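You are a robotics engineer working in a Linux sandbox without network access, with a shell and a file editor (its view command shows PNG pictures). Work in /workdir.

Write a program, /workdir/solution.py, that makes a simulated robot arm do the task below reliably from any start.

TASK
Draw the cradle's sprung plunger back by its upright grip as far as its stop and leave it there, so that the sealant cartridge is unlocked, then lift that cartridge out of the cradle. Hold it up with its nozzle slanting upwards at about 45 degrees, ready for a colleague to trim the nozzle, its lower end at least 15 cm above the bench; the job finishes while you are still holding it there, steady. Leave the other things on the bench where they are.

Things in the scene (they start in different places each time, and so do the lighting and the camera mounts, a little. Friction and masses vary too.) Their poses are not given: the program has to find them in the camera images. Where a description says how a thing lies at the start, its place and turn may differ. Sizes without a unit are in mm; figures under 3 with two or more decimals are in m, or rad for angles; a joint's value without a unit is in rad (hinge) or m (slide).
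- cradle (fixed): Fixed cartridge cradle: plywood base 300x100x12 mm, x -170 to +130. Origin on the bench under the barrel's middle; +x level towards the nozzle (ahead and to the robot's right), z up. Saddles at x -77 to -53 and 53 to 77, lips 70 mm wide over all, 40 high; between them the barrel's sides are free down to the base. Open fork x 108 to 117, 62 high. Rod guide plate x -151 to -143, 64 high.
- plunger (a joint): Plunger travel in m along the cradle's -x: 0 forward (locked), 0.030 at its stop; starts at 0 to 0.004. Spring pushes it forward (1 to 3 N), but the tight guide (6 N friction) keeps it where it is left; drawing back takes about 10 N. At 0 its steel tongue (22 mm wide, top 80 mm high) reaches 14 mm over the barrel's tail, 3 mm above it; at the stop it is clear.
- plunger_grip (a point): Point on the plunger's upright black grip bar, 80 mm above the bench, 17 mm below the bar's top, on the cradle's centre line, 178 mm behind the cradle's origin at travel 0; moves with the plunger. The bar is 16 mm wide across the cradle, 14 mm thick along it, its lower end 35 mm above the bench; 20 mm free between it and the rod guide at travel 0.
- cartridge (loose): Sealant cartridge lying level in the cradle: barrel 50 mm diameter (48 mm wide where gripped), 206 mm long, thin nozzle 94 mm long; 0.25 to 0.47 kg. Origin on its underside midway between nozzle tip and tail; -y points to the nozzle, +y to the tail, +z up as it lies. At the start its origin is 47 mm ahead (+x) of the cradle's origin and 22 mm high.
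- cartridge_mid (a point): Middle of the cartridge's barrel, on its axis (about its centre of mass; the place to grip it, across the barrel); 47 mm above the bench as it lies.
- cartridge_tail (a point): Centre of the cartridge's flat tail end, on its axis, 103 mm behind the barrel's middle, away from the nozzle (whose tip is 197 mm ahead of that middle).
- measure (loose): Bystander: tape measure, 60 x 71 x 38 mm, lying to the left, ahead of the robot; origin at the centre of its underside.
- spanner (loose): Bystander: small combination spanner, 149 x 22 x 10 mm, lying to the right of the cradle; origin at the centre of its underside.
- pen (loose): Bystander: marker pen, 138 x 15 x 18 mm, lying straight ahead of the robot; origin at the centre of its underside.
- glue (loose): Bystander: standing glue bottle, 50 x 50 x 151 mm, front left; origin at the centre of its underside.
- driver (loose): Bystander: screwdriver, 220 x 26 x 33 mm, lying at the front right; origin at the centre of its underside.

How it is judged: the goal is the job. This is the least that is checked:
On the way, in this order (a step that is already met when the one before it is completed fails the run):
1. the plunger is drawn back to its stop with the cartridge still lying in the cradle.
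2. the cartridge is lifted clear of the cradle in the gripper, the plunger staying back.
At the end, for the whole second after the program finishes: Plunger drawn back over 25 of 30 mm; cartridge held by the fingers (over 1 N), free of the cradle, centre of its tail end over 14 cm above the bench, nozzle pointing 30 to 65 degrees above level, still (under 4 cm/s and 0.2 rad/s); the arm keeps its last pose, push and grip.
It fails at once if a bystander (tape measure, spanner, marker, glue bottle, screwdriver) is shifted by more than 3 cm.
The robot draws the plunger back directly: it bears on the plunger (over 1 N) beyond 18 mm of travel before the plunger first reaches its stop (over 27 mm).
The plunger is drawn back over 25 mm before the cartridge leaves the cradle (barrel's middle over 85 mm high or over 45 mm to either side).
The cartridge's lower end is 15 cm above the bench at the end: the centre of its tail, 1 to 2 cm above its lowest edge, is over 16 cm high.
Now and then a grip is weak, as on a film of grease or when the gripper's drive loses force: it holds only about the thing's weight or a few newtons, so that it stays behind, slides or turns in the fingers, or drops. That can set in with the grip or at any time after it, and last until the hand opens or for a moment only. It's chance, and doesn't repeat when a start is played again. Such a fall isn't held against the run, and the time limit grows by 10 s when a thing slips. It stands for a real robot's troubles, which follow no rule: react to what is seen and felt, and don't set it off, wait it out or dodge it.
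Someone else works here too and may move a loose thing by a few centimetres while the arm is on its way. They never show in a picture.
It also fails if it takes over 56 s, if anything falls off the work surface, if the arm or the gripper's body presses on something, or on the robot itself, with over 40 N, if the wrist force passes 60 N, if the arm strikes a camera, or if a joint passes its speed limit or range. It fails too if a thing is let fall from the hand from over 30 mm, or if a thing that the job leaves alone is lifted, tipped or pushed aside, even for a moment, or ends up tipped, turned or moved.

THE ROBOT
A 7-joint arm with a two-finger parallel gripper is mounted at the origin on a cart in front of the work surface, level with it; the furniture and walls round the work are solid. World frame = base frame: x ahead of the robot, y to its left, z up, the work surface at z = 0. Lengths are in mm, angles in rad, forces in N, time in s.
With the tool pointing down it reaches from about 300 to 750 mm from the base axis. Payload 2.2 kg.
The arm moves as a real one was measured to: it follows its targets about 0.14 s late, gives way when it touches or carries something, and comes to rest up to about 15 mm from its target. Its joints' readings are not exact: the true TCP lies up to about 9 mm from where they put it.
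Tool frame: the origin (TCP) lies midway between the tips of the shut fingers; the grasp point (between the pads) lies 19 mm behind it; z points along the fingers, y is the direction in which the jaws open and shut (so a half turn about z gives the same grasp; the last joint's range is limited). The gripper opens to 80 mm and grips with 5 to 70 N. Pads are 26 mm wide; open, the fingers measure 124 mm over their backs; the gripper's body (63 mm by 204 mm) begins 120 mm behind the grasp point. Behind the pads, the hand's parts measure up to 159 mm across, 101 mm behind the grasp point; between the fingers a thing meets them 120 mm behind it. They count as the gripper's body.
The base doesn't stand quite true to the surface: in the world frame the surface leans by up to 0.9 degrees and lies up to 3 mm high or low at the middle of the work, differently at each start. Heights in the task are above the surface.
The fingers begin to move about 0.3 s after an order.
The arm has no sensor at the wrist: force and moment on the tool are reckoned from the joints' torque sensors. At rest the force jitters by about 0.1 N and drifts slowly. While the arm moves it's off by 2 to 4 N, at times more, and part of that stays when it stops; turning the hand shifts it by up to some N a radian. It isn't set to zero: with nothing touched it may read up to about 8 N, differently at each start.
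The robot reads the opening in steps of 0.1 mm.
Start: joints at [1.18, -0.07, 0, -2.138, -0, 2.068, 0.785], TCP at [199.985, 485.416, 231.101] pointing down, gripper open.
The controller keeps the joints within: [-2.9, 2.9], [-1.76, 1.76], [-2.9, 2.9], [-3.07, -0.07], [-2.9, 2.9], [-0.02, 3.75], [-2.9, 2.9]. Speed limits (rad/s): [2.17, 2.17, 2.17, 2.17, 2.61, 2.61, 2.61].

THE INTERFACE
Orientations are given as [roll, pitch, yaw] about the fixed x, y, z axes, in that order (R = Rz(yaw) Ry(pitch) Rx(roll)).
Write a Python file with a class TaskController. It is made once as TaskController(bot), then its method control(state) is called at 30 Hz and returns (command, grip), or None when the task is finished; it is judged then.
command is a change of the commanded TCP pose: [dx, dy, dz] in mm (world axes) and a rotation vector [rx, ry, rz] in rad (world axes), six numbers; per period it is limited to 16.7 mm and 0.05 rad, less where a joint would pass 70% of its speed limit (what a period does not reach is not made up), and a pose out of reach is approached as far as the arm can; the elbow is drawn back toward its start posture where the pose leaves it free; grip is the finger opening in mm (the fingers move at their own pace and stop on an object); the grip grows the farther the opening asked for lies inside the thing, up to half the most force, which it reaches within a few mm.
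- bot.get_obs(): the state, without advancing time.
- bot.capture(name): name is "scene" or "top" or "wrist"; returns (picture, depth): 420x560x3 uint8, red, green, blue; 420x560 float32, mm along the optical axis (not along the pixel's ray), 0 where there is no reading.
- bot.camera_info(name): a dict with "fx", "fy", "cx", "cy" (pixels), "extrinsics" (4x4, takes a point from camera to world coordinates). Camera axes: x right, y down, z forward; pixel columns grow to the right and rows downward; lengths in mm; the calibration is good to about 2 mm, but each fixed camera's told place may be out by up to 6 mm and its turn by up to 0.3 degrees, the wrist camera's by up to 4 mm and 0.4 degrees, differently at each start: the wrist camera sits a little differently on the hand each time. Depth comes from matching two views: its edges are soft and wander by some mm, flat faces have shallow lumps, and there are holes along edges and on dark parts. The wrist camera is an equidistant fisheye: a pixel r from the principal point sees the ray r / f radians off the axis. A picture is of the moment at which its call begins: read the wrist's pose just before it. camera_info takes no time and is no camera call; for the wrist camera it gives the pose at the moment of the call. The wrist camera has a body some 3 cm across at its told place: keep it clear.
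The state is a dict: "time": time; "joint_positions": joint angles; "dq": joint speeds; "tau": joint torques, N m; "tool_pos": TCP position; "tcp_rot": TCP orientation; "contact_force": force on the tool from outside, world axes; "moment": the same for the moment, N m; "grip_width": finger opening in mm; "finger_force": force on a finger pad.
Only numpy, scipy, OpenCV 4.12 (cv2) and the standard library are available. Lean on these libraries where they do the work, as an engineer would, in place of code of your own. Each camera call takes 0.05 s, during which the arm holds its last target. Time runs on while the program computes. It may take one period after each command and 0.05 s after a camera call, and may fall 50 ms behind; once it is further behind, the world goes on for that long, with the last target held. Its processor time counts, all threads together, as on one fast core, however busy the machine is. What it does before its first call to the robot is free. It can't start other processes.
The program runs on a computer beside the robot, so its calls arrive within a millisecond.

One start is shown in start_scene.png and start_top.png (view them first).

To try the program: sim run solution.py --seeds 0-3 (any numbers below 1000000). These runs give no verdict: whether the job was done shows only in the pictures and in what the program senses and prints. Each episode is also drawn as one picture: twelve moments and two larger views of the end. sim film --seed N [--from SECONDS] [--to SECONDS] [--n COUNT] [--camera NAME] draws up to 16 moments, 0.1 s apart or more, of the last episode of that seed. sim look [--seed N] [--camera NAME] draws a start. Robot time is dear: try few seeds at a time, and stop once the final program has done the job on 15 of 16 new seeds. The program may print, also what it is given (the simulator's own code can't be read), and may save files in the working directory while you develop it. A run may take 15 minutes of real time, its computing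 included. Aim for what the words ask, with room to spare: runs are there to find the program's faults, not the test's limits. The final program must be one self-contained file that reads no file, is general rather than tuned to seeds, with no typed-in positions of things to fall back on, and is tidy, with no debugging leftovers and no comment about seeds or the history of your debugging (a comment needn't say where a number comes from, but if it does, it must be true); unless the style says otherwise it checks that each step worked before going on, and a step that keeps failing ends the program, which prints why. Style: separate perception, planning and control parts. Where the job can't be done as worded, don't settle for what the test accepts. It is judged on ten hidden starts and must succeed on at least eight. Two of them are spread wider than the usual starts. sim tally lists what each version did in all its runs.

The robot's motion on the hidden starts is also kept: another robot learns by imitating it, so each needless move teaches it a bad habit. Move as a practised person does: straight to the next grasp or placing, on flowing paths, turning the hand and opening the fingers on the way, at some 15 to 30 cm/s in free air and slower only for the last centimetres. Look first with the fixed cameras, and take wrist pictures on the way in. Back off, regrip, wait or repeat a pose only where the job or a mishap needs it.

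View /workdir/start_scene.png

View /workdir/start_top.png

```bash
cd /workdir; ls -la; sim --help; sim run --help; sim look --help; sim film --help; nproc; python3 -V
```

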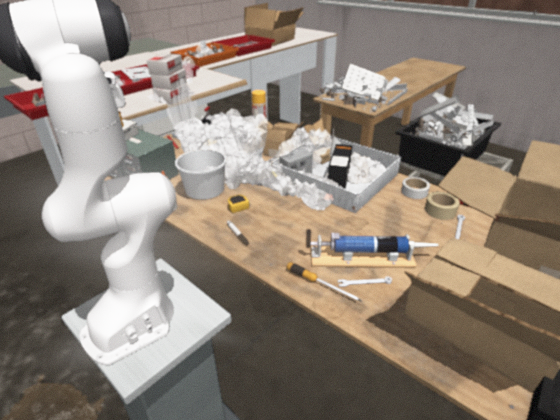

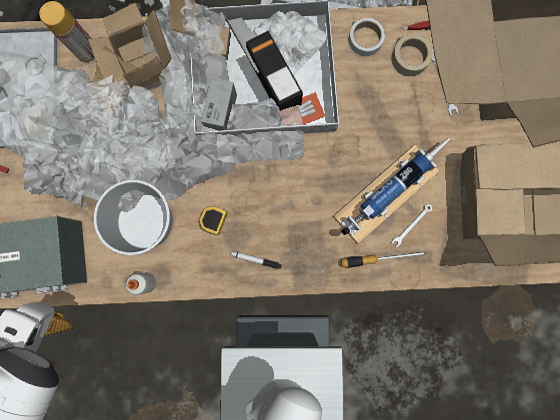

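```text
total 764
drwxr-xr-x  3 agent agent   4096 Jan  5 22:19 .
drwxr-xr-x 23 root  root    4096 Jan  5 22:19 ..
drwxr-xr-x  2 agent agent   4096 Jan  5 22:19 pics
-rw-r--r--  1 agent agent 408746 Jan  1  1970 start_scene.png
-rw-r--r--  1 agent agent 360234 Jan  1  1970 start_top.png
usage: sim [-h] {run,look,film,tally} ...

positional arguments:
  {run,look,film,tally}

options:
  -h, --help            show this help message and exit
usage: sim run [-h] [--seeds SEEDS] [--film] program

positional arguments:
  program

options:
  -h, --help     show this help message and exit
  --seeds SEEDS
  --film
usage: sim look [-h] [--seed SEED] [--camera CAMERA]

options:
  -h, --help       show this help message and exit
  --seed SEED
  --camera CAMERA
usage: sim film [-h] [--seed SEED] [--from START] [--to STOP] [--n N]
                [--camera CAMERA]

options:
  -h, --help       show this help message and exit
  --seed SEED
  --from START
  --to STOP
  --n N
  --camera CAMERA
4
Python 3.13.15
```

```bash
cd /workdir; mkdir -p data; cat > cap.py <<'E'
import numpy as np, pickle, time, os
class TaskController:
    def __init__(s,bot): s.bot=bot
    def control(s,st):
        d={'st':st}
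        for n in ['top','scene','wrist']:
            d[n]=(s.bot.camera_info(n),)+tuple(s.bot.capture(n))
        d['top2']=(s.bot.camera_info('top'),)+tuple(s.bot.capture('top'))
        f='/workdir/data/cap_%d.pkl'%time.time_ns()
        pickle.dump(d,open(f,'wb')); print(f); print(st); 
        for n in ['top','scene','wrist']: print(n,d[n][0])
        return None
E
time sim run cap.py --seeds 0-7; ls data pics; python3 -c "import matplotlib; print(1)"
```

```text
seed 0: ran (1.5 s)
  peaks (forces smoothed over 0.04 s; joint_speed as a share of its limit): {'wrist_N': 0.05, 'joint_speed': 0.0}
  printed:
    /workdir/data/cap_1799187651086703526.pkl
    {'time': 0.0, 'joint_positions': array([ 1.17999501e+00, -6.93295266e-02, -8.58779705e-04, -2.13747192e+00,
           -1.94060719e-07,  2.06789772e+00,  7.85009259e-01]), 'dq': array([-2.64385881e-03, -7.61319571e-04, -2.25421294e-03, -4.45633160e-05,
            1.13491491e-03,  3.76297974e-03,  5.36442729e-04]), 'tau': array([  0.64051596, -28.8081322 ,   0.64972865,  22.74369298,
             0.79813471,   2.10903365,  -0.09332488]), 'tool_pos': array([200.46468526, 485.40898757, 230.9353046 ]), 'tcp_rot': array([-3.14153334e+00,  2.44697886e-04,  1.17912914e+00]), 'contact_force': array([ 1.58864783,  0.99788654, -1.54033831]), 'moment': array([ 0.12310052, -0.33312883, -0.08897351]), 'finger_force': 0.0, 'grip_width': 80.497}
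    top {'fx': 512.1390970009462, 'fy': 512.1390970009462, 'cx': 287.5798298345706, 'cy': 205.7114263808314, 'extrinsics': array([[ 2.67051433e-03, -9.95861769e-01,  9.08416470e-02,
             3.98712151e+02],
           [-9.99974708e-01, -2.06060266e-03,  6.80713524e-03,
             9.82102200e+00],
           [-6.59177720e-03, -9.08575280e-02, -9.95842085e-01,
             1.38858883e+03],
           [ 0.00000000e+00,  0.00000000e+00,  0.00000000e+00,
             1.00000000e+00]])}
    scene {'fx': 386.63280264286294, 'fy': 386.63280264286294, 'cx': 274.65326526417596, 'cy': 207.3883887819407, 'extrinsics': array([[ 6.77957736e-01, -4.38127826e-01,  5.90268851e-01,
            -2.31412709e+02],
           [-7.34314348e-01, -3.66502230e-01,  5.71365517e-01,
            -7.12019601e+02],
           [-3.39962819e-02, -8.20804559e-01, -5.70196571e-01,
             7.76788590e+02],
           [ 0.00000000e+00,  0.00000000e+00,  0.00000000e+00,
             1.00000000e+00]])}
    wrist {'fx': 325.19226210127806, 'fy': 325.19226210127806, 'cx': 275.5907237580035, 'cy': 208.92531573581905, 'extrinsics': array([[ 9.23822392e-01, -3.69809058e-01, -9.89618540e-02,
             2.33810649e+02],
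           [-3.82821243e-01, -8.92616834e-01, -2.38082096e-01,
             5.54291352e+02],
           [-2.90101196e-04,  2.57830271e-01, -9.66190182e-01,
             4.15816590e+02],
           [ 0.00000000e+00,  0.00000000e+00,  0.00000000e+00,
             1.00000000e+00]])}
seed 1: ran (1.5 s)
  peaks (forces smoothed over 0.04 s; joint_speed as a share of its limit): {'wrist_N': 0.03, 'joint_speed': 0.0}
  printed:
    /workdir/data/cap_1799187651402820212.pkl
    {'time': 0.0, 'joint_positions': array([ 1.18000092e+00, -6.93267175e-02, -8.60311488e-04, -2.13747778e+00,
            1.36782221e-06,  2.06791473e+00,  7.84997315e-01]), 'dq': array([-2.25004339e-03, -8.87351080e-05,  2.83699876e-03,  1.79615517e-03,
            1.41404667e-03,  1.93160418e-03,  1.19691276e-03]), 'tau': array([  0.13427651, -27.78206293,   0.15850786,  23.55405596,
             0.56747654,   2.81422802,  -0.10670399]), 'tool_pos': array([200.46318547, 485.41236391, 230.93260217]), 'tcp_rot': array([-3.14153186e+00,  2.36352811e-04,  1.17914472e+00]), 'contact_force': array([-0.41927989, -2.4168539 , -0.43673879]), 'moment': array([-0.08878816,  0.02612299, -0.09645607]), 'finger_force': 0.0, 'grip_width': 80.497}
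    top {'fx': 512.1390970009462, 'fy': 512.1390970009462, 'cx': 287.5798298345706, 'cy': 205.7114263808314, 'extrinsics': array([[-1.92048851e-02, -9.98347761e-01,  5.41564368e-02,
             4.15290691e+02],
           [-9.99795180e-01,  1.88303723e-02, -7.41724430e-03,
             1.18583538e+01],
           [ 6.38520338e-03, -5.42877918e-02, -9.98504915e-01,
             1.38241714e+03],
           [ 0.00000000e+00,  0.00000000e+00,  0.00000000e+00,
             1.00000000e+00]])}
    scene {'fx': 386.63280264286294, 'fy': 386.63280264286294, 'cx': 274.65326526417596, 'cy': 207.3883887819407, 'extrinsics': array([[ 6.84842380e-01, -4.27902326e-01,  5.89822443e-01,
            -2.05665105e+02],
           [-7.28602314e-01, -3.89459614e-01,  5.63435780e-01,
            -6.86479302e+02],
           [-1.13834601e-02, -8.15610697e-01, -5.78489074e-01,
             7.91889243e+02],
           [ 0.00000000e+00,  0.00000000e+00,  0.00000000e+00,
             1.00000000e+00]])}
    wrist {'fx': 325.19226210127806, 'fy': 325.19226210127806, 'cx': 275.5907237580035, 'cy': 208.92531573581905, 'extrinsics': array([[ 9.23825218e-01, -3.69802986e-01, -9.89581623e-02,
             2.33805275e+02],
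           [-3.82814423e-01, -8.92620558e-01, -2.38079100e-01,
             5.54293786e+02],
           [-2.89727973e-04,  2.57826088e-01, -9.66191298e-01,
             4.15821825e+02],
           [ 0.00000000e+00,  0.00000000e+00,  0.00000000e+00,
             1.00000000e+00]])}
seed 2: ran (1.5 s)
  peaks (forces smoothed over 0.04 s; joint_speed as a share of its limit): {'wrist_N': 0.02, 'joint_speed': 0.0}
  printed:
    /workdir/data/cap_1799187651382662318.pkl
    {'time': 0.0, 'joint_positions': array([ 1.18000908e+00, -6.93232762e-02, -8.65824215e-04, -2.13747272e+00,
           -4.92081585e-06,  2.06791950e+00,  7.85001302e-01]), 'dq': array([ 0.00160054,  0.00087794,  0.00167227, -0.00219871,  0.00099295,
            0.00048408,  0.00059085]), 'tau': array([ -0.0975944 , -29.07727223,  -0.09986463,  23.32787553,
             0.45215918,   2.49958595,  -0.02918989]), 'tool_pos': array([200.46446087, 485.4153806 , 230.93356311]), 'tcp_rot': array([-3.14153700e+00,  2.29975224e-04,  1.17914639e+00]), 'contact_force': array([-0.13715595,  0.28396227, -1.71189609]), 'moment': array([0.05055779, 0.11543778, 0.01202115]), 'finger_force': 0.0, 'grip_width': 80.497}
    top {'fx': 512.1390970009462, 'fy': 512.1390970009462, 'cx': 287.5798298345706, 'cy': 205.7114263808314, 'extrinsics': array([[-2.93335308e-02, -9.95441403e-01,  9.07521795e-02,
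             3.80679125e+02],
           [-9.99443204e-01,  3.06529322e-02,  1.31787445e-02,
            -1.14723498e+01],
           [-1.59004883e-02, -9.03150700e-02, -9.95786304e-01,
             1.40916624e+03],
           [ 0.00000000e+00,  0.00000000e+00,  0.00000000e+00,
             1.00000000e+00]])}
    scene {'fx': 386.63280264286294, 'fy': 386.63280264286294, 'cx': 274.65326526417596, 'cy': 207.3883887819407, 'extrinsics': array([[ 6.88473329e-01, -4.15403993e-01,  5.94511562e-01,
            -2.38349760e+02],
           [-7.25253997e-01, -3.90560603e-01,  5.66982412e-01,
            -7.13962707e+02],
           [-3.33396376e-03, -8.21524156e-01, -5.70163965e-01,
             7.78467156e+02],
           [ 0.00000000e+00,  0.00000000e+00,  0.00000000e+00,
             1.00000000e+00]])}
    wrist {'fx': 325.19226210127806, 'fy': 325.19226210127806, 'cx': 275.5907237580035, 'cy': 208.92531573581905, 'extrinsics': array([[ 9.23821452e-01, -3.69811180e-01, -9.89626988e-02,
             2.33807463e+02],
           [-3.82823511e-01, -8.92616064e-01, -2.38081335e-01,
             5.54287921e+02],
           [-2.90555166e-04,  2.57829892e-01, -9.66190283e-01,
             4.15823441e+02],
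           [ 0.00000000e+00,  0.00000000e+00,  0.00000000e+00,
             1.00000000e+00]])}
seed 3: ran (1.5 s)
  peaks (forces smoothed over 0.04 s; joint_speed as a share of its limit): {'wrist_N': 0.04, 'joint_speed': 0.0}
  printed:
    /workdir/data/cap_1799187651226138076.pkl
    {'time': 0.0, 'joint_positions': array([ 1.18000354e+00, -6.93247394e-02, -9.04836561e-04, -2.13747427e+00,
            9.58826389e-06,  2.06791134e+00,  7.85003380e-01]), 'dq': array([ 2.05564035e-04,  1.71429906e-03, -6.67416127e-04, -9.22936965e-04,
            6.63035208e-05, -1.87288755e-03, -1.68183739e-04]), 'tau': array([ 7.19278709e-01, -2.70454153e+01,  7.15933109e-01,  2.12065505e+01,
            6.34583241e-01,  1.92977996e+00, -1.19727591e-02]), 'tool_pos': array([200.48150024, 485.40503964, 230.93289417]), 'tcp_rot': array([-3.14152155e+00,  2.38221404e-04,  1.17909294e+00]), 'contact_force': array([0.91657483, 0.9668243 , 1.98121716]), 'moment': array([ 0.12684178, -0.10701474, -0.01378202]), 'finger_force': 0.0, 'grip_width': 80.497}
    top {'fx': 512.1390970009462, 'fy': 512.1390970009462, 'cx': 287.5798298345706, 'cy': 205.7114263808314, 'extrinsics': array([[-1.24092468e-02, -9.95946176e-01,  8.90911023e-02,
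             3.78757820e+02],
           [-9.99891302e-01,  1.30689609e-02,  6.82541523e-03,
            -3.28655577e+00],
           [-7.96207434e-03, -8.89967200e-02, -9.96000095e-01,
             1.40094041e+03],
           [ 0.00000000e+00,  0.00000000e+00,  0.00000000e+00,
             1.00000000e+00]])}
    scene {'fx': 386.63280264286294, 'fy': 386.63280264286294, 'cx': 274.65326526417596, 'cy': 207.3883887819407, 'extrinsics': array([[ 7.09282545e-01, -3.77872945e-01,  5.95088488e-01,
            -2.38400862e+02],
           [-7.04285605e-01, -4.15792586e-01,  5.75411429e-01,
            -6.97520451e+02],
           [ 3.00009705e-02, -8.27241538e-01, -5.61044899e-01,
             7.76300792e+02],
           [ 0.00000000e+00,  0.00000000e+00,  0.00000000e+00,
             1.00000000e+00]])}
    wrist {'fx': 325.19226210127806, 'fy': 325.19226210127806, 'cx': 275.5907237580035, 'cy': 208.92531573581905, 'extrinsics': array([[ 9.23808801e-01, -3.69840107e-01, -9.89726986e-02,
             2.33829163e+02],
           [-3.82854038e-01, -8.92603975e-01, -2.38077570e-01,
             5.54282159e+02],
           [-2.92790349e-04,  2.57830251e-01, -9.66190186e-01,
             4.15818055e+02],
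           [ 0.00000000e+00,  0.00000000e+00,  0.00000000e+00,
             1.00000000e+00]])}
seed 4: ran (1.5 s)
  peaks (forces smoothed over 0.04 s; joint_speed as a share of its limit): {'wrist_N': 0.03, 'joint_speed': 0.0}
  printed:
    /workdir/data/cap_1799187657825268166.pkl
    {'time': 0.0, 'joint_positions': array([ 1.18000230e+00, -6.93267730e-02, -8.60393979e-04, -2.13746861e+00,
            2.74977883e-06,  2.06791136e+00,  7.84990500e-01]), 'dq': array([-0.00076507, -0.00106975, -0.00134053,  0.00062888,  0.00080507,
           -0.00043141, -0.00022598]), 'tau': array([ -1.32710621, -28.11254895,  -1.33721107,  23.79164412,
            -0.06135964,   3.08940741,  -0.25802773]), 'tool_pos': array([200.46333712, 485.41536281, 230.93659593]), 'tcp_rot': array([-3.14153063e+00,  2.30504774e-04,  1.17915218e+00]), 'contact_force': array([-3.38178026, -1.16570211, -0.51546531]), 'moment': array([-0.1389836 ,  0.51380436, -0.1969236 ]), 'finger_force': 0.0, 'grip_width': 80.497}
    top {'fx': 512.1390970009462, 'fy': 512.1390970009462, 'cx': 287.5798298345706, 'cy': 205.7114263808314, 'extrinsics': array([[-3.28002482e-02, -9.95896051e-01,  8.43516466e-02,
             4.12472648e+02],
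           [-9.99424878e-01,  3.19553356e-02, -1.13476337e-02,
             1.25805136e+01],
           [ 8.60557837e-03, -8.46753393e-02, -9.96371432e-01,
             1.38175438e+03],
           [ 0.00000000e+00,  0.00000000e+00,  0.00000000e+00,
             1.00000000e+00]])}
    scene {'fx': 386.63280264286294, 'fy': 386.63280264286294, 'cx': 274.65326526417596, 'cy': 207.3883887819407, 'extrinsics': array([[ 6.84001955e-01, -4.38108603e-01,  5.83268530e-01,
            -2.13090257e+02],
           [-7.29479753e-01, -4.09935154e-01,  5.47551330e-01,
            -6.81180021e+02],
           [-7.84673043e-04, -8.00008763e-01, -5.99987802e-01,
             8.15359310e+02],
           [ 0.00000000e+00,  0.00000000e+00,  0.00000000e+00,
             1.00000000e+00]])}
    wrist {'fx': 325.19226210127806, 'fy': 325.19226210127806, 'cx': 275.5907237580035, 'cy': 208.92531573581905, 'extrinsics': array([[ 9.23824257e-01, -3.69805147e-01, -9.89590540e-02,
             2.33806908e+02],
           [-3.82816741e-01, -8.92619591e-01, -2.38078996e-01,
             5.54294689e+02],
           [-2.89952289e-04,  2.57826334e-01, -9.66191232e-01,
             4.15821807e+02],
           [ 0.00000000e+00,  0.00000000e+00,  0.00000000e+00,
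             1.00000000e+00]])}
seed 5: ran (1.5 s)
  peaks (forces smoothed over 0.04 s; joint_speed as a share of its limit): {'wrist_N': 0.02, 'joint_speed': 0.0}
  printed:
    /workdir/data/cap_1799187657712911386.pkl
    {'time': 0.0, 'joint_positions': array([ 1.18000355e+00, -6.93291796e-02, -8.64638603e-04, -2.13748225e+00,
            3.80513420e-06,  2.06790413e+00,  7.84988671e-01]), 'dq': array([-0.0012983 , -0.00269035,  0.00070126, -0.00056587,  0.00083318,
           -0.00336534, -0.0014682 ]), 'tau': array([ -0.31066921, -28.6291079 ,  -0.31758348,  23.2335783 ,
             0.59911475,   2.77587412,   0.15041398]), 'tool_pos': array([200.46156063, 485.4076779 , 230.93088406]), 'tcp_rot': array([-3.14152941e+00,  2.48963022e-04,  1.17915052e+00]), 'contact_force': array([-0.6267166 , -0.86259868, -0.47783984]), 'moment': array([-0.2414977 ,  0.09696205,  0.14754623]), 'finger_force': 0.0, 'grip_width': 80.497}
    top {'fx': 512.1390970009462, 'fy': 512.1390970009462, 'cx': 287.5798298345706, 'cy': 205.7114263808314, 'extrinsics': array([[-1.98336186e-02, -9.94911487e-01,  9.87813816e-02,
             3.75130942e+02],
           [-9.99744541e-01,  2.08065105e-02,  8.82842844e-03,
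            -9.02696607e+00],
           [-1.08388007e-02, -9.85810473e-02, -9.95069996e-01,
             1.40703711e+03],
           [ 0.00000000e+00,  0.00000000e+00,  0.00000000e+00,
             1.00000000e+00]])}
    scene {'fx': 386.63280264286294, 'fy': 386.63280264286294, 'cx': 274.65326526417596, 'cy': 207.3883887819407, 'extrinsics': array([[ 6.72682813e-01, -4.19527433e-01,  6.09503541e-01,
            -2.24499498e+02],
           [-7.39627393e-01, -3.57649039e-01,  5.70121465e-01,
            -6.87854936e+02],
           [-2.11932395e-02, -8.34316425e-01, -5.50878343e-01,
             7.71614710e+02],
           [ 0.00000000e+00,  0.00000000e+00,  0.00000000e+00,
             1.00000000e+00]])}
    wrist {'fx': 325.19226210127806, 'fy': 325.19226210127806, 'cx': 275.5907237580035, 'cy': 208.92531573581905, 'extrinsics': array([[ 9.23823181e-01, -3.69807265e-01, -9.89611892e-02,
             2.33805968e+02],
           [-3.82819338e-01, -8.92617749e-01, -2.38081726e-01,
             5.54288436e+02],
           [-2.90162052e-04,  2.57829675e-01, -9.66190341e-01,
             4.15821318e+02],
           [ 0.00000000e+00,  0.00000000e+00,  0.00000000e+00,
             1.00000000e+00]])}
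seed 6: ran (1.5 s)
  peaks (forces smoothed over 0.04 s; joint_speed as a share of its limit): {'wrist_N': 0.03, 'joint_speed': 0.0}
  printed:
    /workdir/data/cap_1799187657917066012.pkl
    {'time': 0.0, 'joint_positions': array([ 1.17999471e+00, -6.93330513e-02, -8.60413474e-04, -2.13747529e+00,
           -6.90113525e-06,  2.06791716e+00,  7.84998958e-01]), 'dq': array([ 1.45002395e-04, -6.31051290e-04, -9.32425611e-04,  1.23869401e-03,
            6.47001510e-04, -3.27117371e-04,  9.14312258e-05]), 'tau': array([ -0.65788525, -27.69841739,  -0.68371386,  21.94013393,
             0.55548132,   1.92301425,   0.19173447]), 'tool_pos': array([200.46896188, 485.41263951, 230.93730019]), 'tcp_rot': array([-3.14153911e+00,  2.25096441e-04,  1.17914071e+00]), 'contact_force': array([0.32782597, 1.98030671, 0.05050602]), 'moment': array([ 0.28812164, -0.05131487,  0.22452275]), 'finger_force': 0.0, 'grip_width': 80.497}
    top {'fx': 512.1390970009462, 'fy': 512.1390970009462, 'cx': 287.5798298345706, 'cy': 205.7114263808314, 'extrinsics': array([[ 2.38011414e-02, -9.96926521e-01,  7.46392423e-02,
             3.97600598e+02],
           [-9.99701958e-01, -2.33287315e-02,  7.19482781e-03,
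            -1.32894742e+01],
           [-5.43147581e-03, -7.47882418e-02, -9.97184646e-01,
             1.41243652e+03],
           [ 0.00000000e+00,  0.00000000e+00,  0.00000000e+00,
             1.00000000e+00]])}
    scene {'fx': 386.63280264286294, 'fy': 386.63280264286294, 'cx': 274.65326526417596, 'cy': 207.3883887819407, 'extrinsics': array([[ 6.77226191e-01, -4.43452337e-01,  5.87124101e-01,
            -2.05224928e+02],
           [-7.35331160e-01, -3.80209865e-01,  5.61006723e-01,
            -6.79750346e+02],
           [-2.55493672e-02, -8.11659093e-01, -5.83572400e-01,
             8.13499687e+02],
           [ 0.00000000e+00,  0.00000000e+00,  0.00000000e+00,
             1.00000000e+00]])}
    wrist {'fx': 325.19226210127806, 'fy': 325.19226210127806, 'cx': 275.5907237580035, 'cy': 208.92531573581905, 'extrinsics': array([[ 9.23825030e-01, -3.69803258e-01, -9.89589011e-02,
             2.33805633e+02],
           [-3.82814877e-01, -8.92619981e-01, -2.38080533e-01,
             5.54293561e+02],
           [-2.89735444e-04,  2.57827695e-01, -9.66190869e-01,
             4.15820745e+02],
           [ 0.00000000e+00,  0.00000000e+00,  0.00000000e+00,
             1.00000000e+00]])}
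seed 7: ran (1.5 s)
  peaks (forces smoothed over 0.04 s; joint_speed as a share of its limit): {'wrist_N': 0.02, 'joint_speed': 0.0}
  printed:
    /workdir/data/cap_1799187658051464808.pkl
    {'time': 0.0, 'joint_positions': array([ 1.17999680e+00, -6.93223525e-02, -8.76756296e-04, -2.13748536e+00,
            2.51354428e-06,  2.06790724e+00,  7.84998700e-01]), 'dq': array([ 0.00011589,  0.00049438,  0.00211423, -0.00113148,  0.00107467,
            0.00072089, -0.00098072]), 'tau': array([ 7.33137287e-01, -2.83402014e+01,  6.37814213e-01,  2.29691683e+01,
            6.99571470e-01,  2.55793410e+00, -1.17273367e-02]), 'tool_pos': array([200.47050546, 485.4028569 , 230.92612655]), 'tcp_rot': array([-3.14152971e+00,  2.55792899e-04,  1.17912227e+00]), 'contact_force': array([ 0.54483008, -1.26849748, -0.10403207]), 'moment': array([-0.15703804, -0.06172544,  0.00254593]), 'finger_force': 0.0, 'grip_width': 80.497}
    top {'fx': 512.1390970009462, 'fy': 512.1390970009462, 'cx': 287.5798298345706, 'cy': 205.7114263808314, 'extrinsics': array([[-1.59095335e-02, -9.96655252e-01,  8.01573161e-02,
             3.89758671e+02],
           [-9.99776166e-01,  1.47385885e-02, -1.51786616e-02,
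             2.85861893e+00],
           [ 1.39464871e-02, -8.03808596e-02, -9.96666651e-01,
             1.37872405e+03],
           [ 0.00000000e+00,  0.00000000e+00,  0.00000000e+00,
             1.00000000e+00]])}
    scene {'fx': 386.63280264286294, 'fy': 386.63280264286294, 'cx': 274.65326526417596, 'cy': 207.3883887819407, 'extrinsics': array([[ 6.63855293e-01, -4.15508187e-01,  6.21811142e-01,
            -2.50964400e+02],
           [-7.47650976e-01, -3.49025436e-01,  5.64977223e-01,
            -7.08231619e+02],
           [-1.77247569e-02, -8.39960827e-01, -5.42357485e-01,
             7.64310924e+02],
           [ 0.00000000e+00,  0.00000000e+00,  0.00000000e+00,
             1.00000000e+00]])}
    wrist {'fx': 325.19226210127806, 'fy': 325.19226210127806, 'cx': 275.5907237580035, 'cy': 208.92531573581905, 'extrinsics': array([[ 9.23819322e-01, -3.69816078e-01, -9.89642810e-02,
             2.33813730e+02],
           [-3.82828651e-01, -8.92614083e-01, -2.38080496e-01,
             5.54293374e+02],
           [-2.90915559e-04,  2.57829724e-01, -9.66190327e-01,
             4.15821121e+02],
           [ 0.00000000e+00,  0.00000000e+00,  0.00000000e+00,
             1.00000000e+00]])}
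8 run
data:
cap_1799187651086703526.pkl
cap_1799187651226138076.pkl
cap_1799187651382662318.pkl
cap_1799187651402820212.pkl
cap_1799187657712911386.pkl
cap_1799187657825268166.pkl
cap_1799187657917066012.pkl
cap_1799187658051464808.pkl

pics:

real	0m15.189s
user	0m0.028s
sys	0m0.004s
Traceback (most recent call last):
  File "<string>", line 1, in <module>
    import matplotlib; print(1)
    ^^^^^^^^^^^^^^^^^
ModuleNotFoundError: No module named 'matplotlib'
```

```bash
cd /workdir; i=0; for n in 1086703526 1402820212 1382662318 1226138076 7825268166 7712911386 7917066012 8051464808; do mv data/cap_179918765$n.pkl data/s$i.pkl; i=$((i+1)); done
cat > v.py <<'E'
import pickle,numpy as np,cv2
rows=[];T=[];H=[]
for i in range(8):
    d=pickle.load(open(f'data/s{i}.pkl','rb'))
    ci,im,dp=d['top']
    v,u=np.mgrid[:420,:560]
    P=np.dstack([(u-ci['cx'])/ci['fx']*dp,(v-ci['cy'])/ci['fy']*dp,dp])@ci['extrinsics'][:3,:3].T+ci['extrinsics'][:3,3]
    h=cv2.applyColorMap(np.clip((P[...,2]+10)*2.2,0,255).astype(np.uint8),cv2.COLORMAP_TURBO);h[dp==0]=0
    T.append(np.hstack([cv2.resize(x[100:300,290:490],None,fx=2,fy=2,interpolation=cv2.INTER_NEAREST) for x in (im[...,::-1],h)]))
cv2.imwrite('pics/a.png',np.vstack([np.hstack(T[i:i+2]) for i in range(0,8,2)]))
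d=pickle.load(open(f'data/s0.pkl','rb'))
cv2.imwrite('pics/b.png',np.vstack([np.hstack([d['wrist'][1][...,::-1],cv2.applyColorMap(np.clip(d['wrist'][2]/2,0,255).astype(np.uint8),cv2.COLORMAP_TURBO)]),cv2.resize(d['scene'][1][200:320,280:504,::-1],None,fx=5,fy=5,interpolation=cv2.INTER_CUBIC)]))
E
python3 v.py
```

View /workdir/pics/a.png

View /workdir/pics/b.png

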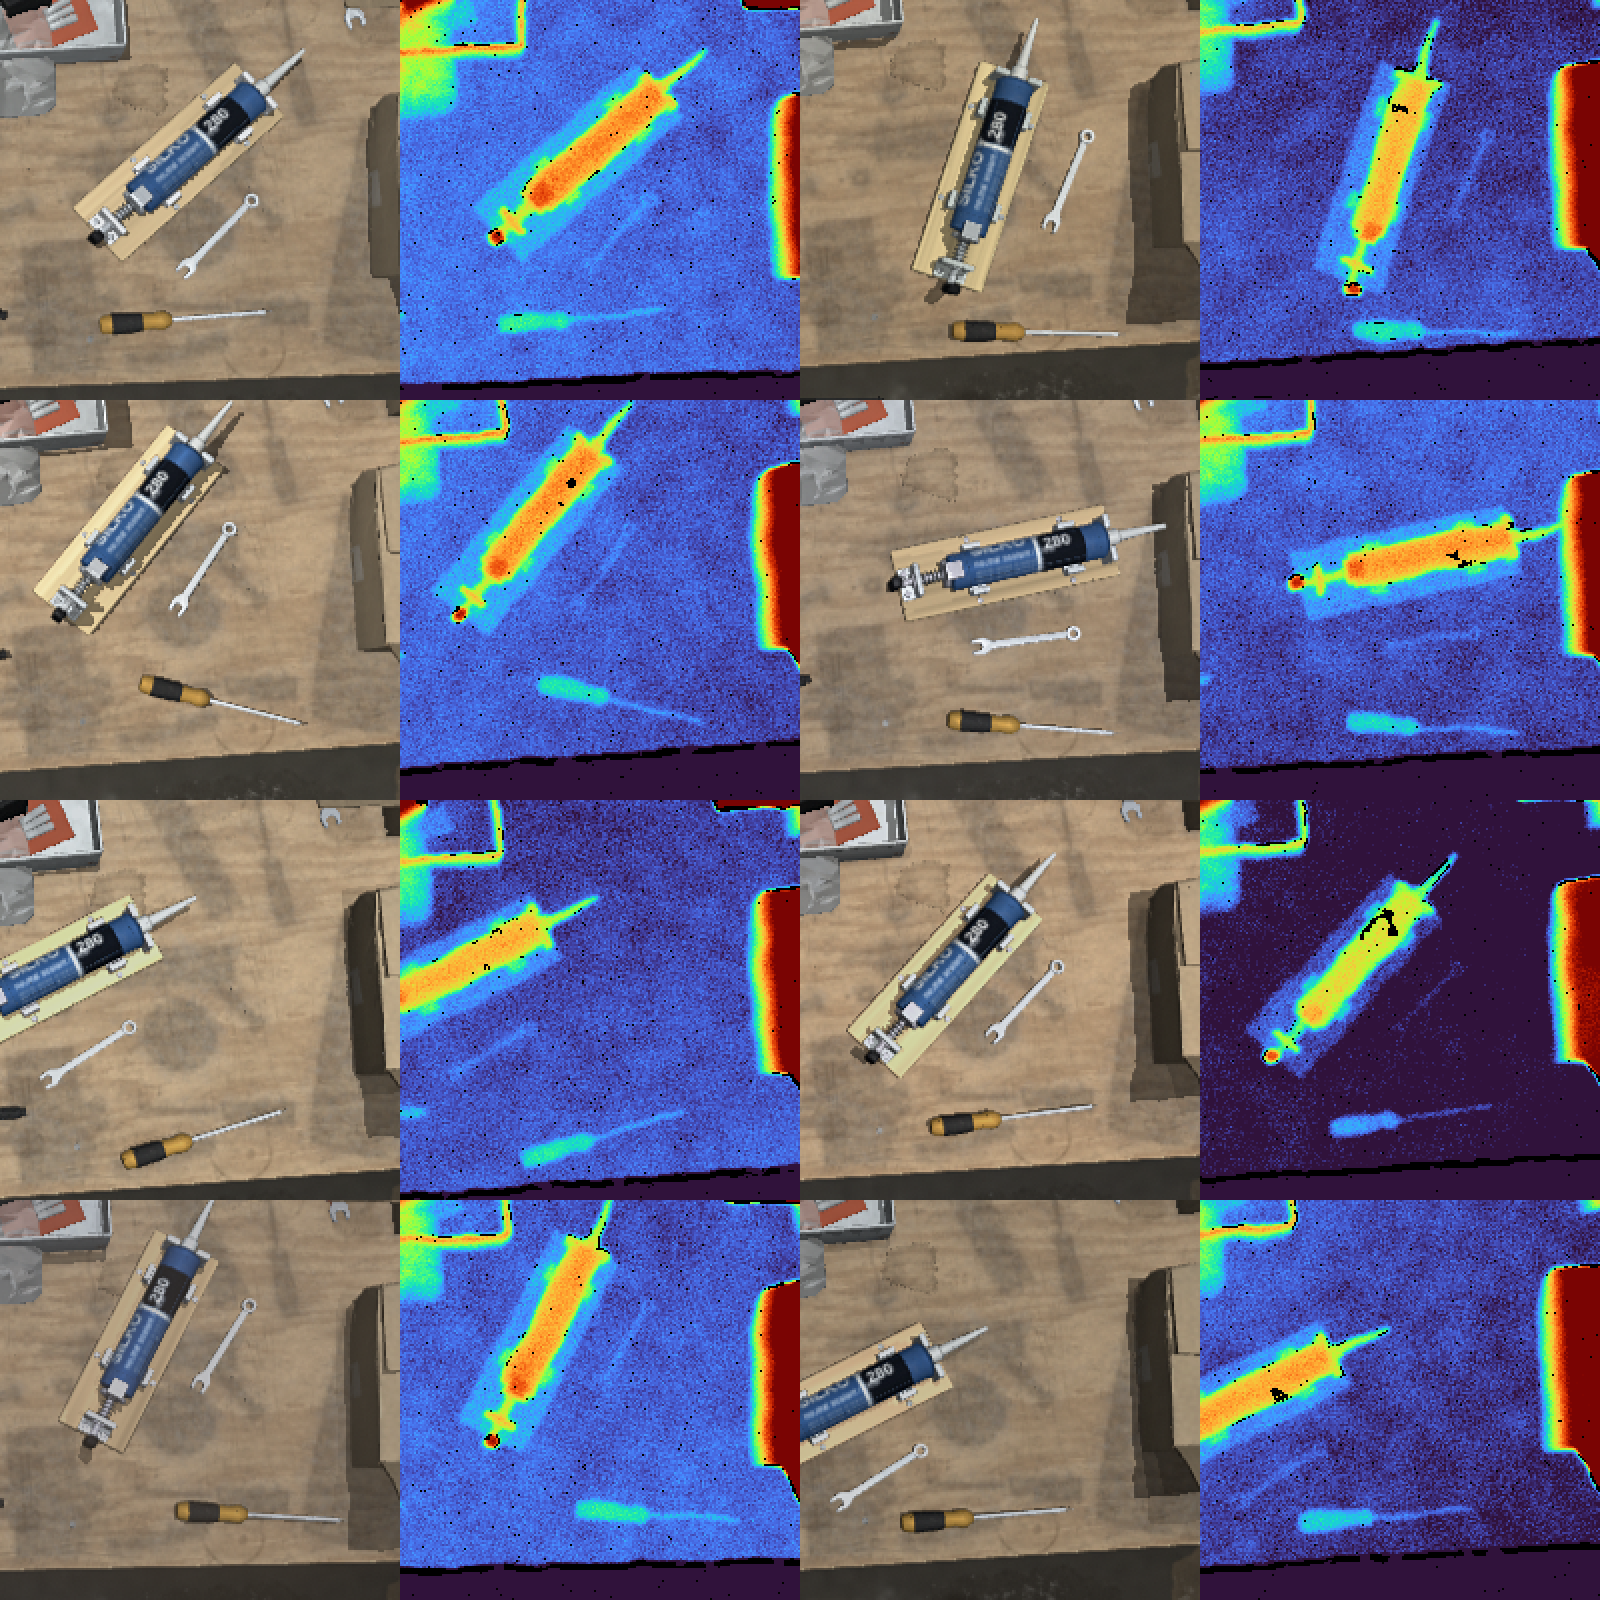

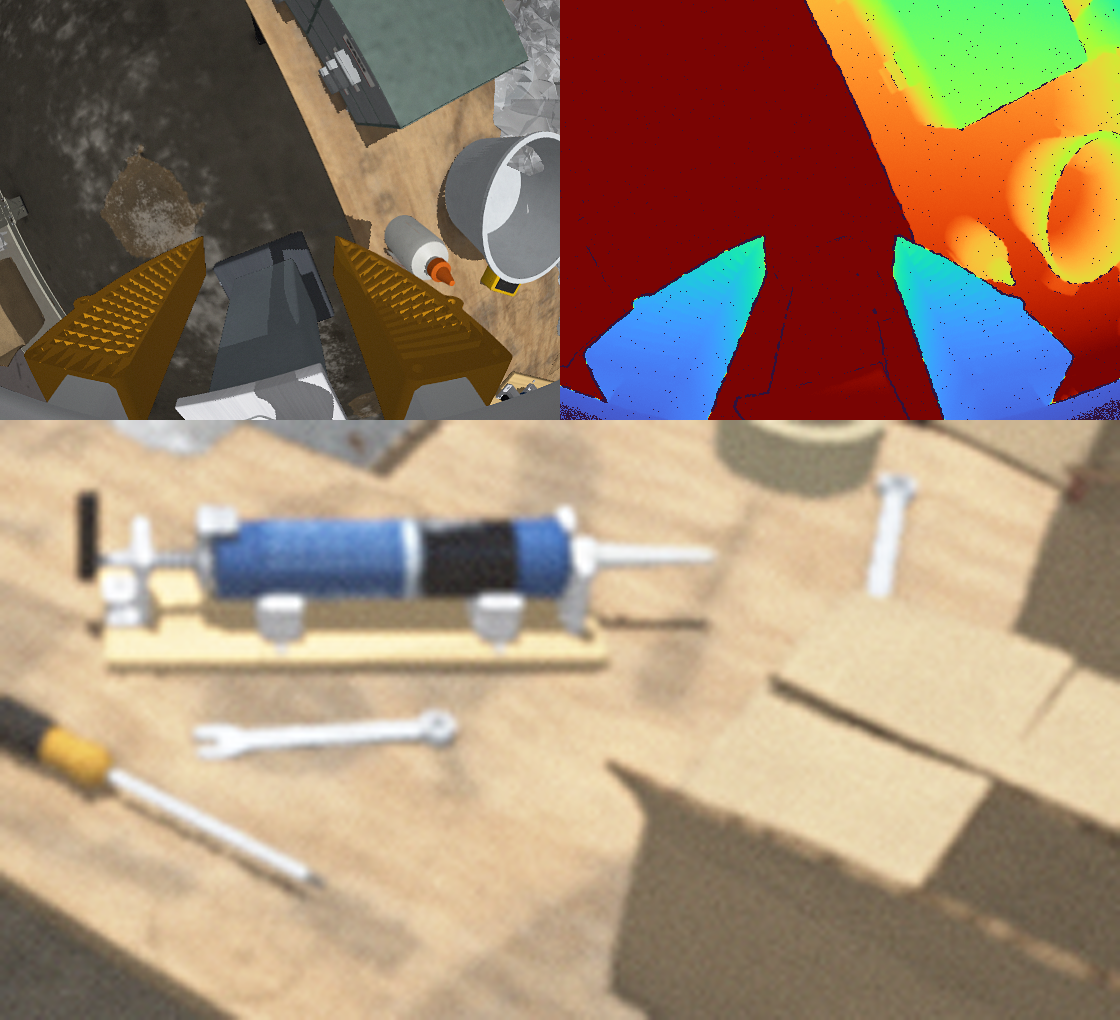

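```bash
cd /workdir; cat > v2.py <<'E'
import pickle,numpy as np,cv2
from scipy.spatial.transform import Rotation as Ro
T=[]
v,u=np.mgrid[:420,:560]
for i in range(8):
    d=pickle.load(open(f'data/s{i}.pkl','rb'))
    ci,im,dp=d['top']
    hsv=cv2.cvtColor(im,cv2.COLOR_RGB2HSV)
    m=cv2.inRange(hsv,(98,80,45),(122,255,255))
    print(i,(m>0).sum(),np.percentile(hsv[m>0],[5,50,95],axis=0).T.tolist())
    o=im[...,::-1].copy();o[m>0]=(0,0,255);T.append(o)
    ci,im,dp=d['wrist']
    a=(u-ci['cx'])/ci['fx'];b=(v-ci['cy'])/ci['fy'];r=np.hypot(a,b);k=np.tan(r)/r
    P=np.dstack([a*k*dp,b*k*dp,dp])@ci['extrinsics'][:3,:3].T+ci['extrinsics'][:3,3]
    R=Ro.from_euler('xyz',d['st']['tcp_rot']).as_matrix()
    Q=(P-d['st']['tool_pos'])@R
    if i==0: print('cam',(ci['extrinsics'][:3,3]-d['st']['tool_pos'])@R,R.T@ci['extrinsics'][:3,:3])
    for sg in(1,-1):
        q=Q[(dp>0)&(Q[...,2]<15)&(Q[...,2]>-100)&(abs(Q[...,0])<30)&(sg*Q[...,1]>20)&(sg*Q[...,1]<80)]
        s='   zmax %.1f'%np.percentile(q[:,2],99.9)
        for z in(-10,-20,-40,-60,-80):
            w=q[abs(q[:,2]-z)<3]; s+=' | x %.1f %.1f y %.1f %.1f'%(*np.percentile(w[:,0],[2,90]),*np.percentile(sg*w[:,1],[15,98]))
        print(s)
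cv2.imwrite('pics/a.png',np.vstack([np.hstack(T[i:i+3]) for i in (0,4)]))
E
python3 v2.py
```

View /workdir/pics/a.png

```text
0 883 [[107.0, 107.0, 108.0], [90.0, 145.0, 165.0], [82.0, 129.0, 165.0]]
cam [  76.35008224    4.51537998 -184.90024151] [[-1.18101112e-03 -9.66252698e-01 -2.57593339e-01]
 [ 9.99999276e-01 -1.08163327e-03 -5.27495014e-04]
 [ 2.31071956e-04 -2.57593775e-01  9.66253276e-01]]
   zmax 5.8 | x -16.9 10.6 y 40.1 57.5 | x -14.9 10.7 y 40.1 66.1 | x -11.6 10.9 y 40.3 62.1 | x -12.5 10.9 y 40.3 68.6 | x -11.7 11.2 y 40.5 76.2
   zmax 5.3 | x -17.7 10.5 y 39.4 47.0 | x -13.4 10.8 y 39.5 57.0 | x -13.8 10.7 y 39.3 62.1 | x -13.0 10.9 y 39.3 65.9 | x -12.8 11.1 y 39.0 74.2
1 876 [[106.0, 107.0, 108.0], [88.75, 144.0, 166.0], [63.75, 118.0, 153.25]]
   zmax 2.6 | x -15.5 10.6 y 36.4 69.5 | x -10.9 10.8 y 36.5 51.4 | x -12.0 11.2 y 36.6 60.8 | x -12.7 11.4 y 36.5 66.1 | x -11.1 11.5 y 36.7 73.9
   zmax 7.8 | x -15.5 10.9 y 43.5 49.6 | x -13.2 11.1 y 43.3 63.6 | x -11.6 11.0 y 43.2 64.6 | x -12.7 11.3 y 43.6 70.6 | x -12.3 11.3 y 43.3 78.3
2 837 [[107.0, 107.0, 108.0], [88.0, 145.0, 166.0], [64.0, 135.0, 177.0]]
   zmax 6.7 | x -25.5 9.1 y 39.9 57.5 | x -16.0 9.5 y 39.7 55.8 | x -14.3 9.4 y 39.8 60.3 | x -13.8 9.5 y 39.8 68.2 | x -13.1 9.7 y 39.8 76.3
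   zmax 4.8 | x -15.0 9.4 y 40.0 57.1 | x -13.8 9.9 y 40.2 55.3 | x -12.7 9.8 y 40.1 62.4 | x -13.7 10.0 y 40.4 68.9 | x -13.0 10.1 y 40.4 77.5
3 893 [[107.0, 108.0, 109.0], [90.0, 148.0, 168.0], [75.6, 129.0, 175.39999999999998]]
   zmax 5.0 | x -11.3 12.6 y 39.1 58.3 | x -10.5 12.5 y 39.1 56.9 | x -13.6 12.9 y 39.2 66.2 | x -9.9 13.1 y 39.5 67.3 | x -9.4 13.3 y 39.5 74.9
   zmax 11.5 | x -14.9 12.5 y 40.5 54.8 | x -18.8 12.9 y 40.6 55.7 | x -12.4 12.9 y 40.5 62.4 | x -10.0 13.1 y 40.5 67.5 | x -10.5 13.2 y 40.5 75.7
4 890 [[107.0, 107.0, 108.0], [91.0, 150.0, 174.0], [78.45, 139.0, 186.54999999999995]]
   zmax 10.6 | x -11.1 13.6 y 39.1 58.9 | x -8.0 13.5 y 39.1 54.2 | x -9.2 13.7 y 39.0 63.3 | x -8.4 13.9 y 39.2 68.2 | x -9.6 13.9 y 39.4 76.9
   zmax 6.4 | x -14.6 13.0 y 40.6 51.5 | x -10.3 13.3 y 40.7 60.3 | x -10.4 13.2 y 40.8 65.2 | x -10.7 13.6 y 40.6 69.6 | x -10.0 13.6 y 40.7 77.7
5 828 [[107.0, 107.0, 108.0], [88.0, 147.5, 170.0], [71.0, 130.0, 178.0]]
   zmax 11.5 | x -7.2 15.3 y 40.0 69.3 | x -11.1 15.0 y 40.3 63.8 | x -8.0 15.1 y 40.3 65.6 | x -8.5 15.2 y 40.4 69.5 | x -7.2 15.3 y 40.3 77.9
   zmax 5.5 | x -9.2 15.1 y 39.7 55.3 | x -10.5 15.5 y 40.0 62.1 | x -8.7 15.5 y 39.9 61.4 | x -8.5 15.7 y 39.8 67.6 | x -8.0 15.9 y 40.0 77.2
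6 799 [[108.0, 110.0, 111.0], [86.0, 118.0, 135.0], [83.0, 123.0, 169.0999999999999]]
   zmax 3.5 | x -15.7 12.3 y 40.5 51.7 | x -11.6 11.8 y 40.5 55.1 | x -11.3 12.5 y 40.5 62.8 | x -13.0 12.5 y 40.5 67.8 | x -10.2 12.7 y 40.6 74.2
   zmax 11.2 | x -12.8 11.9 y 39.4 45.7 | x -11.1 12.2 y 39.5 56.7 | x -12.5 12.3 y 39.7 60.8 | x -11.2 12.6 y 39.6 66.3 | x -11.1 12.6 y 39.6 73.0
7 920 [[107.0, 108.0, 108.0], [92.0, 154.0, 178.04999999999995], [72.0, 119.0, 164.0]]
   zmax 9.4 | x -18.3 12.2 y 38.1 53.5 | x -17.4 12.1 y 38.3 56.1 | x -11.5 12.4 y 38.2 59.7 | x -9.8 12.8 y 38.2 66.1 | x -10.1 13.0 y 38.2 75.3
   zmax 7.3 | x -14.0 11.6 y 41.8 51.6 | x -11.7 12.1 y 41.7 56.8 | x -11.2 12.2 y 41.8 62.4 | x -11.1 12.1 y 41.8 69.4 | x -10.7 12.5 y 42.0 78.3
```

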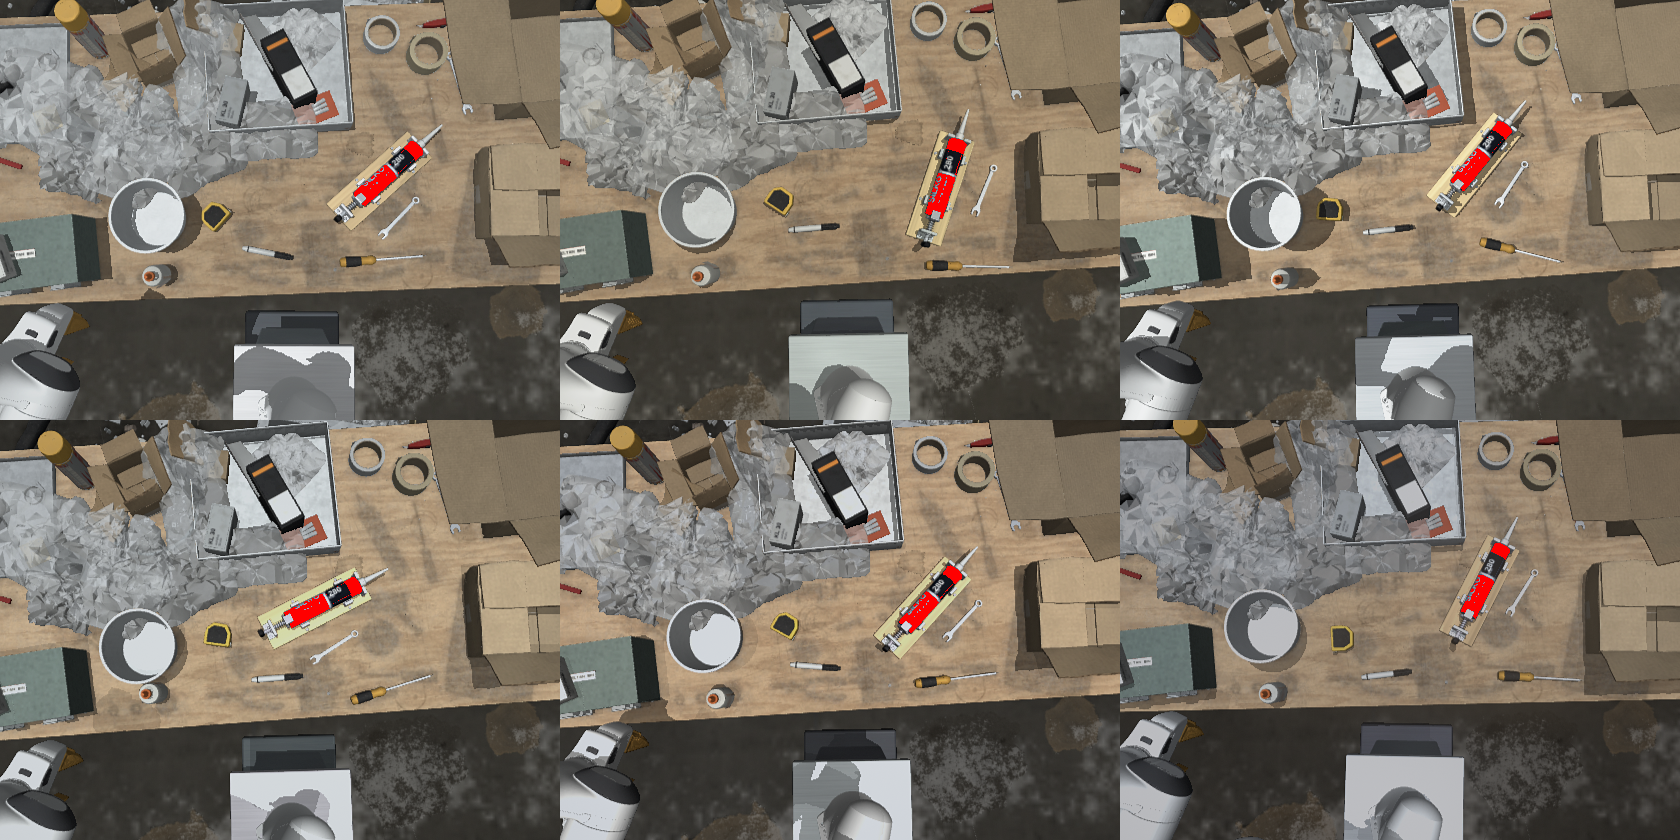

